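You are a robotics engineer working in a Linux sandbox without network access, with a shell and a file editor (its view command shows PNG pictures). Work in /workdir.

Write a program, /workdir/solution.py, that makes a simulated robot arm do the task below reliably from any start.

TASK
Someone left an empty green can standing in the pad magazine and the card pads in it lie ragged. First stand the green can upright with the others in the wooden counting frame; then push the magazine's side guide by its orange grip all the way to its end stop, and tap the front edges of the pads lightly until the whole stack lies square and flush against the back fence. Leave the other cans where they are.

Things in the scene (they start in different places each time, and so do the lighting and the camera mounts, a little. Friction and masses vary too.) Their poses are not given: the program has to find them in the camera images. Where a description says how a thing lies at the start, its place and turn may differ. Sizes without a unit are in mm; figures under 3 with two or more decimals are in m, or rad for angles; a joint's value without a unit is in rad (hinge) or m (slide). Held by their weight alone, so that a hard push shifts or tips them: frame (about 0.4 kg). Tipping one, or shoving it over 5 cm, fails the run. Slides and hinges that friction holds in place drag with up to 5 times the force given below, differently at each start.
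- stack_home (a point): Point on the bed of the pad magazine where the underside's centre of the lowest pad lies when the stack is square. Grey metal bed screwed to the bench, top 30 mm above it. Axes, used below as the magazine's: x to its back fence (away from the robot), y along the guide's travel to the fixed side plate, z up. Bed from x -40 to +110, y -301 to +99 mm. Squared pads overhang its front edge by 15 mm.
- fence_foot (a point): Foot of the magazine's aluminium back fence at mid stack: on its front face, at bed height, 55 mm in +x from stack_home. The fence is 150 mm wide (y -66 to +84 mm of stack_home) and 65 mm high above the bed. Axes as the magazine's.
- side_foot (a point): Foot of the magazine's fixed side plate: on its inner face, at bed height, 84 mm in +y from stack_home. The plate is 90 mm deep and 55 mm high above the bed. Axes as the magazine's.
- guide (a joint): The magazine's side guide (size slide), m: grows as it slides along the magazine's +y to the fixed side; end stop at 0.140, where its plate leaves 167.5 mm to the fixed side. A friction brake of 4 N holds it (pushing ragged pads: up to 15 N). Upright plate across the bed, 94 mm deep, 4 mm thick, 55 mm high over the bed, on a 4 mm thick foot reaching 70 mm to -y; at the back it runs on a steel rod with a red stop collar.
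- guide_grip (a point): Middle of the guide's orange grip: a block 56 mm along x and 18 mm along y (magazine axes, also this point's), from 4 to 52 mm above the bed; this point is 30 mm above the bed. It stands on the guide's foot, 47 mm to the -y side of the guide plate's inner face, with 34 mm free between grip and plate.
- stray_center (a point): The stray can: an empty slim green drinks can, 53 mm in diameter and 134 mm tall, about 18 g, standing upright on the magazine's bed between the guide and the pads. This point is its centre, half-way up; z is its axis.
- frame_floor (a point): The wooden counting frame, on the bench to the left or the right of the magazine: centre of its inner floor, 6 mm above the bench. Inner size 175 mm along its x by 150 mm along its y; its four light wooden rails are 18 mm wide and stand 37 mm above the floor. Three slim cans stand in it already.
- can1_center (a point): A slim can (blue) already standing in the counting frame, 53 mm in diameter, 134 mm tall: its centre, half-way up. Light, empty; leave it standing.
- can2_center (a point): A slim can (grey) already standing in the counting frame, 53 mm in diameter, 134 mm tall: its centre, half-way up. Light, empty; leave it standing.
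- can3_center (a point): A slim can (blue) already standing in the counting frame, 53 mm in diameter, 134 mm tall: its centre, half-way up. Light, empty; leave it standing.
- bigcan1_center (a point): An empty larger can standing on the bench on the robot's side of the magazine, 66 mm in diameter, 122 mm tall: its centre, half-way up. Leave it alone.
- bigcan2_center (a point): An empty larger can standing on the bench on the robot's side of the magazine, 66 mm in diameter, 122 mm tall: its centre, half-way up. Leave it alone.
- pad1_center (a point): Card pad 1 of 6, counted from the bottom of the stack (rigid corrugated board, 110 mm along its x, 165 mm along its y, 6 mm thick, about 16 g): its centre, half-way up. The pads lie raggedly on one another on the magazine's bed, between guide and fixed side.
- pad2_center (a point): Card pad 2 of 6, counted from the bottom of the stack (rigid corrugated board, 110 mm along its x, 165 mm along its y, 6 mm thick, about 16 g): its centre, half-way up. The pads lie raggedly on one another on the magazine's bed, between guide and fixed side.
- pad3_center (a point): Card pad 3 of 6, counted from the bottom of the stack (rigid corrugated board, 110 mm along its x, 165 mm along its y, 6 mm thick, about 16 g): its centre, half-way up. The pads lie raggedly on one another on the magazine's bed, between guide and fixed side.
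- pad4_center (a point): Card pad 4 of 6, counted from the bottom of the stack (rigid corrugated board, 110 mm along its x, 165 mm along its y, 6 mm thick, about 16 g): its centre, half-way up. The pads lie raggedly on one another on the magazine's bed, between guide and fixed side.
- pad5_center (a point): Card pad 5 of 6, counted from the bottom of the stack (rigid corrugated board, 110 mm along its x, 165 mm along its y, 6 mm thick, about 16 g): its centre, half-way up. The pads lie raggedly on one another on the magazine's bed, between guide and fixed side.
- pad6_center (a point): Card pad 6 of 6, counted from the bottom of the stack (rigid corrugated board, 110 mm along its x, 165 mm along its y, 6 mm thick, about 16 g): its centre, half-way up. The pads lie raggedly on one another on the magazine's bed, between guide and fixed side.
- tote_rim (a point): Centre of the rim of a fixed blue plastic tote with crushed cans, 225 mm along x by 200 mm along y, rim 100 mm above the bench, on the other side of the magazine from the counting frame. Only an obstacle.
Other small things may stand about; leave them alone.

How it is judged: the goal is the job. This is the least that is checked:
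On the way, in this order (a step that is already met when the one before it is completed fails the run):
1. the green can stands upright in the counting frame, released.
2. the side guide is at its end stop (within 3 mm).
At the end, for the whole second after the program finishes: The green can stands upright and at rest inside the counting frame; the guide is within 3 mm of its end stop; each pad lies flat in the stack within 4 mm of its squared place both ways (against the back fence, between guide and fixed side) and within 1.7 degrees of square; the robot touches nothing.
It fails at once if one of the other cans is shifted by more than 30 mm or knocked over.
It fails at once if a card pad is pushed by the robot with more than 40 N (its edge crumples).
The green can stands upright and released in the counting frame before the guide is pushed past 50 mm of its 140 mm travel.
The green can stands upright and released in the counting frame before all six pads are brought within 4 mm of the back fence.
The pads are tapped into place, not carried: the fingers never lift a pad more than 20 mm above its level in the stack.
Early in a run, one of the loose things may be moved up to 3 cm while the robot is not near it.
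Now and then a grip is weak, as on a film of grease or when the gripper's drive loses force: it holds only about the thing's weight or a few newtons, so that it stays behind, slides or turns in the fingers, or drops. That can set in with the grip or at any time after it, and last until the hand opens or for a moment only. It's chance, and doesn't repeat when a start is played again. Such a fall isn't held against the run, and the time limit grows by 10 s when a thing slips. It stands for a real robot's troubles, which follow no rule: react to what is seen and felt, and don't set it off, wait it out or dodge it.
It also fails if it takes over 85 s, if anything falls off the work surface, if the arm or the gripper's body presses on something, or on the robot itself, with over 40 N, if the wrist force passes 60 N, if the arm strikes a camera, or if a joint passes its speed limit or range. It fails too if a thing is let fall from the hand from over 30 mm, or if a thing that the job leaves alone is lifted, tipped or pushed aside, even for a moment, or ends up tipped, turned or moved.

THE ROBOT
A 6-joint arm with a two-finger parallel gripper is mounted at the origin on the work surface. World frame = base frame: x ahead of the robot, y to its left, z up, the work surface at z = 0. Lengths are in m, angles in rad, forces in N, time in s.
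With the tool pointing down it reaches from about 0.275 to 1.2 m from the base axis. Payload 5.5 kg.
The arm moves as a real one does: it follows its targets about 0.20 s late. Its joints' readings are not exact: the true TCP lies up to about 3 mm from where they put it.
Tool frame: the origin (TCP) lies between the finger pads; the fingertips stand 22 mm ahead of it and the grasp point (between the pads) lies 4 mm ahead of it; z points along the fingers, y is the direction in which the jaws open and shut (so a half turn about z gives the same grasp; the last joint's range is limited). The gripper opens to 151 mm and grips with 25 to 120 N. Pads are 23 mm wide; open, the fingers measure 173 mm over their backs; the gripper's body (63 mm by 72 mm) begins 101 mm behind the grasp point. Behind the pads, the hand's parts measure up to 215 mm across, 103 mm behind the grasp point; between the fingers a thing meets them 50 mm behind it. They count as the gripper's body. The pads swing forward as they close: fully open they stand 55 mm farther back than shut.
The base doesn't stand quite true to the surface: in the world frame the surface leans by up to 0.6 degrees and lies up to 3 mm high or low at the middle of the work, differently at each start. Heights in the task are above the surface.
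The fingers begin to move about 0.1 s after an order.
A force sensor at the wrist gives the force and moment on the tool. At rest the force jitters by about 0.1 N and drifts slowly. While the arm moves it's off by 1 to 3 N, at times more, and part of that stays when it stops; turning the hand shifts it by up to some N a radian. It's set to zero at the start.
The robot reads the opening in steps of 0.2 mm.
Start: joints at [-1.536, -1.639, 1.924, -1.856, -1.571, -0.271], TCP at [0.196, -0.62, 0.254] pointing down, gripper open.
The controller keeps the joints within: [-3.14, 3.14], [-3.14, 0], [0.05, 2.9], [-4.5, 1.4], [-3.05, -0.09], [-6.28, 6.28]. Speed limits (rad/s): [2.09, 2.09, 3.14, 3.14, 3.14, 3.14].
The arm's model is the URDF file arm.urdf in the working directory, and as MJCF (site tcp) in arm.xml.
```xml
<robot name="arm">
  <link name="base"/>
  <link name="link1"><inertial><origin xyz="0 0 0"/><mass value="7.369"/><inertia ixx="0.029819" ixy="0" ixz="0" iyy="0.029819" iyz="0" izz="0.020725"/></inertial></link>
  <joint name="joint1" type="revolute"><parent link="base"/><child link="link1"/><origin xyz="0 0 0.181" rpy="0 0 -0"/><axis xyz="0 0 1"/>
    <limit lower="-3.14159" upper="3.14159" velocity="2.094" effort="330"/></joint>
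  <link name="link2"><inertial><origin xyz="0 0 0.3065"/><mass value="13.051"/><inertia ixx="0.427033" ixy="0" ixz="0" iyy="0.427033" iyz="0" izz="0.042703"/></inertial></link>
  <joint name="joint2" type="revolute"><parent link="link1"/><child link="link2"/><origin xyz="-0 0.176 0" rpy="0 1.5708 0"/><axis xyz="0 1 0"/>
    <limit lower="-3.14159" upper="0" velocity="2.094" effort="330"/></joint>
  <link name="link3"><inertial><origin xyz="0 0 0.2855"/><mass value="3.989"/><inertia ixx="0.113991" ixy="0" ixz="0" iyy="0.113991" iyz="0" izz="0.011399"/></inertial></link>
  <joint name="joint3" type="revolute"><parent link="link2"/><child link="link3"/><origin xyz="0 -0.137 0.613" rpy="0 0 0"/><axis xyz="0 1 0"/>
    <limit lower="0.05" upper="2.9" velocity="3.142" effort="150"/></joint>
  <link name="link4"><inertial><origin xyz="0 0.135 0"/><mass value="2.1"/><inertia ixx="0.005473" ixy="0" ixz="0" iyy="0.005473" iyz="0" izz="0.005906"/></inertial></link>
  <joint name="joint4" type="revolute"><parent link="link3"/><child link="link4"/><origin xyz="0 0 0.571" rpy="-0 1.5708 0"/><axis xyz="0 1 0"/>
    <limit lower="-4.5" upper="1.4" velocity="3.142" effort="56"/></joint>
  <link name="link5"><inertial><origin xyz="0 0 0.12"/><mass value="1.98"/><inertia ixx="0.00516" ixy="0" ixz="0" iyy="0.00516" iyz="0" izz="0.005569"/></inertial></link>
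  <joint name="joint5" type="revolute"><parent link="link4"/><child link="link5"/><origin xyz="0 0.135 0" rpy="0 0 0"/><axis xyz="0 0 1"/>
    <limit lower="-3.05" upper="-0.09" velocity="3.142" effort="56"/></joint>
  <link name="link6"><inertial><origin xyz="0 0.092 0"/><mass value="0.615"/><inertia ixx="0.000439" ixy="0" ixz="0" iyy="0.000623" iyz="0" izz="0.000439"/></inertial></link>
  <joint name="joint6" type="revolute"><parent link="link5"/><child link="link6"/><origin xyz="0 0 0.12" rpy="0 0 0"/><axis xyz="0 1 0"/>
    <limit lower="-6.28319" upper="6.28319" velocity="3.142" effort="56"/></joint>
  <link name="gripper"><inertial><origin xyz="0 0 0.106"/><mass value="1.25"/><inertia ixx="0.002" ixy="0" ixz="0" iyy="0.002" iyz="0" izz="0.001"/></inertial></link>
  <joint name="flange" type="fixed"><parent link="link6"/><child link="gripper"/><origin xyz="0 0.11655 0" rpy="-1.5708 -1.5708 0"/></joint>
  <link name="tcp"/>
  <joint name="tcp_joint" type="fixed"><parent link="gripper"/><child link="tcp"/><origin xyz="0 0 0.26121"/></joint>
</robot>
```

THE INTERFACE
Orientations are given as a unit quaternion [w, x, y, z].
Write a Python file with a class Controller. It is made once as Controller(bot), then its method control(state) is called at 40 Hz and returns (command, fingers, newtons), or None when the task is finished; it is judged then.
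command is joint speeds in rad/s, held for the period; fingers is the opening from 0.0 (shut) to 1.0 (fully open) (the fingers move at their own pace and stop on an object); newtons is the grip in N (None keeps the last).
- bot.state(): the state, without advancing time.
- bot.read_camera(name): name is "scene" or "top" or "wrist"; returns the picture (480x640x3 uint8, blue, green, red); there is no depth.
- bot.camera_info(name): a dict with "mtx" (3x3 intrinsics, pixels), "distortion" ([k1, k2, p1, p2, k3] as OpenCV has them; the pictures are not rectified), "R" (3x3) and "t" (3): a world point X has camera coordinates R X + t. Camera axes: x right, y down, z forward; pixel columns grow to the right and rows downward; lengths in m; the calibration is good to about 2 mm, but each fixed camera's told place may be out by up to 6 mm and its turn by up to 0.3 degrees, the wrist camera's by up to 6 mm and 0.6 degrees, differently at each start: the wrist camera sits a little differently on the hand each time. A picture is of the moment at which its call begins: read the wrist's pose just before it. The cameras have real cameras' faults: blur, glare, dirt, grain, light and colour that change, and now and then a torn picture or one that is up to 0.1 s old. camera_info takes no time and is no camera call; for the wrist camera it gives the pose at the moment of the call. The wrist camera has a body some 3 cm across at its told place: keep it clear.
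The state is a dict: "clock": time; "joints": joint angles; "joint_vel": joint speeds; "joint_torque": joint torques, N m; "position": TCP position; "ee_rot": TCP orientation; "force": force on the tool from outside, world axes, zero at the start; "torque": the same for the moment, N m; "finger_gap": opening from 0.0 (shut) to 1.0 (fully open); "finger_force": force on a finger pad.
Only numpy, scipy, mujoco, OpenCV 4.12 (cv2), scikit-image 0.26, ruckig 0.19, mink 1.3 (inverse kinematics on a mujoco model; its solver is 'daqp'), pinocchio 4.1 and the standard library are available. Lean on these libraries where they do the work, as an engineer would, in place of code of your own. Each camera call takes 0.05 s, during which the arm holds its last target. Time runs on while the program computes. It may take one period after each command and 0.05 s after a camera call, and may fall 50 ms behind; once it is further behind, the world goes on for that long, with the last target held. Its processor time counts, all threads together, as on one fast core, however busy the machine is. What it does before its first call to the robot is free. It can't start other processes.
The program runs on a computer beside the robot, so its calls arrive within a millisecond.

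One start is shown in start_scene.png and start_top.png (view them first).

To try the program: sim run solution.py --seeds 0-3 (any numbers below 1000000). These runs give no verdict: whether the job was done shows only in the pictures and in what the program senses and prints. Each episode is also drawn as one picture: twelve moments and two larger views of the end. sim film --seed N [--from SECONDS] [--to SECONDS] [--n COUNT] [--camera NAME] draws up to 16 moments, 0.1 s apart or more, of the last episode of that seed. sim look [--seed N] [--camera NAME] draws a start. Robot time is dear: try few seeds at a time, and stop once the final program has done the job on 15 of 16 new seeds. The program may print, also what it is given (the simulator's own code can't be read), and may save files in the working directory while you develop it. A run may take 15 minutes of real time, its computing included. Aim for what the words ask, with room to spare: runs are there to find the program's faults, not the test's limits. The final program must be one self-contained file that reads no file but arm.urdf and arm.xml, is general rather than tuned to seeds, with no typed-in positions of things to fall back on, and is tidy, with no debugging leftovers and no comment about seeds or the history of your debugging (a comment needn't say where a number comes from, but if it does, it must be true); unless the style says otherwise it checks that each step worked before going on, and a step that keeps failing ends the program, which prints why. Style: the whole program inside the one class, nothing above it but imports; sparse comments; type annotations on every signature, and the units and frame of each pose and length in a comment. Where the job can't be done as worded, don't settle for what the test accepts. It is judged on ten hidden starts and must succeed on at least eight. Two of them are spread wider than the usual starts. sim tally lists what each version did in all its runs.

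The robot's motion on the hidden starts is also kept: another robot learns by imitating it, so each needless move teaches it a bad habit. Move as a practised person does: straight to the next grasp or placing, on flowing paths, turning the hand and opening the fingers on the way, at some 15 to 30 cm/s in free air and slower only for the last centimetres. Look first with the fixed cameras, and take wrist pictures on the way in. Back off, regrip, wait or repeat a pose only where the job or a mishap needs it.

```bash
cd /workdir; ls -la; cat arm.xml; sim --help; nproc
```

View /workdir/start_scene.png

View /workdir/start_top.png

```text
total 800
drwxr-xr-x  3 agent agent   4096 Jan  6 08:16 .
drwxr-xr-x 23 root  root    4096 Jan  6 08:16 ..
-rw-r--r--  1 agent agent   2863 Jan  1  1970 arm.urdf
-rw-r--r--  1 agent agent   1917 Jan  1  1970 arm.xml
drwxr-xr-x  2 agent agent   4096 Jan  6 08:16 pics
-rw-r--r--  1 agent agent 476358 Jan  1  1970 start_scene.png
-rw-r--r--  1 agent agent 317848 Jan  1  1970 start_top.png
<mujoco model="arm">
  <compiler angle="radian" eulerseq="XYZ"/>
  <worldbody>
    <body name="link1" pos="0 0 0.181" euler="0 0 -0">
      <joint name="joint1" axis="0 0 1" range="-3.14159 3.14159" armature="7.42"/>
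      <inertial pos="0 0 0" mass="7.369" fullinertia="0.029819 0.029819 0.020725 0 0 0"/>
      <body name="link2" pos="-0 0.176 0" euler="0 1.5708 0">
        <joint name="joint2" axis="0 1 0" range="-3.14159 0" armature="7.43"/>
        <inertial pos="0 0 0.3065" mass="13.051" fullinertia="0.427033 0.427033 0.042703 0 0 0"/>
        <body name="link3" pos="0 -0.137 0.613" euler="0 0 0">
          <joint name="joint3" axis="0 1 0" range="0.05 2.9" armature="2.79"/>
          <inertial pos="0 0 0.2855" mass="3.989" fullinertia="0.113991 0.113991 0.011399 0 0 0"/>
          <body name="link4" pos="0 0 0.571" euler="-0 1.5708 0">
            <joint name="joint4" axis="0 1 0" range="-4.5 1.4" armature="0.85"/>
            <inertial pos="0 0.135 0" mass="2.1" fullinertia="0.005473 0.005473 0.005906 0 0 0"/>
            <body name="link5" pos="0 0.135 0" euler="0 0 0">
              <joint name="joint5" axis="0 0 1" range="-3.05 -0.09" armature="0.842"/>
              <inertial pos="0 0 0.12" mass="1.98" fullinertia="0.00516 0.00516 0.005569 0 0 0"/>
              <body name="link6" pos="0 0 0.12" euler="0 0 0">
                <joint name="joint6" axis="0 1 0" range="-6.28319 6.28319" armature="0.833"/>
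                <inertial pos="0 0.092 0" mass="0.615" fullinertia="0.000439 0.000623 0.000439 0 0 0"/>
                <body name="gripper" pos="0 0.11655 0" euler="-1.5708 -1.5708 0">
                  <inertial pos="0 0 0.106" mass="1.25" diaginertia="0.002 0.002 0.001"/>
                  <site name="tcp" pos="0 0 0.26121"/>
                </body>
              </body>
            </body>
          </body>
        </body>
      </body>
    </body>
  </worldbody>
</mujoco>usage: sim [-h] {run,look,film,tally} ...

positional arguments:
  {run,look,film,tally}

options:
  -h, --help            show this help message and exit
4
```

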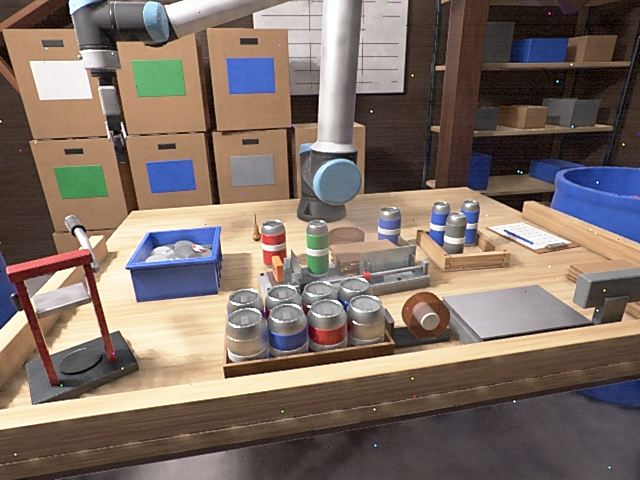

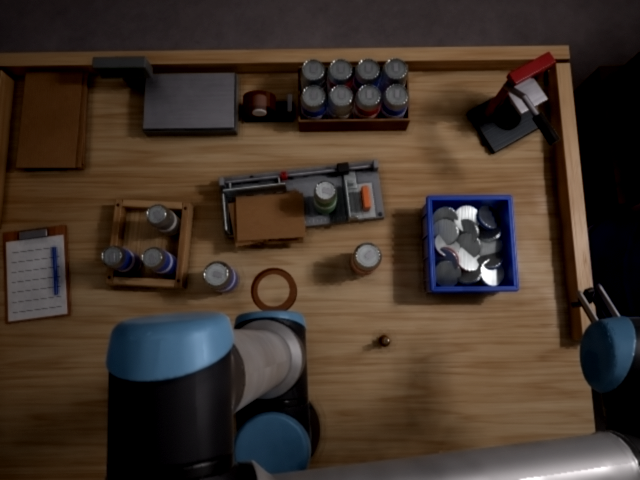

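```bash
cd /workdir; for c in run look film tally; do sim $c --help; done; ls pics; for s in 0 1 2 3 4 5; do sim look --seed $s --camera top; done; ls pics
```

```text
usage: sim run [-h] [--seeds SEEDS] [--film] program

positional arguments:
  program

options:
  -h, --help     show this help message and exit
  --seeds SEEDS
  --film
usage: sim look [-h] [--seed SEED] [--camera CAMERA]

options:
  -h, --help       show this help message and exit
  --seed SEED
  --camera CAMERA
usage: sim film [-h] [--seed SEED] [--from START] [--to STOP] [--n N]
                [--camera CAMERA]

options:
  -h, --help       show this help message and exit
  --seed SEED
  --from START
  --to STOP
  --n N
  --camera CAMERA
usage: sim tally [-h] [program]

positional arguments:
  program

options:
  -h, --help  show this help message and exit
picture: /workdir/pics/look_1.png
picture: /workdir/pics/look_2.png
picture: /workdir/pics/look_3.png
picture: /workdir/pics/look_4.png
picture: /workdir/pics/look_5.png
picture: /workdir/pics/look_6.png
look_1.png
look_2.png
look_3.png
look_4.png
look_5.png
look_6.png
```

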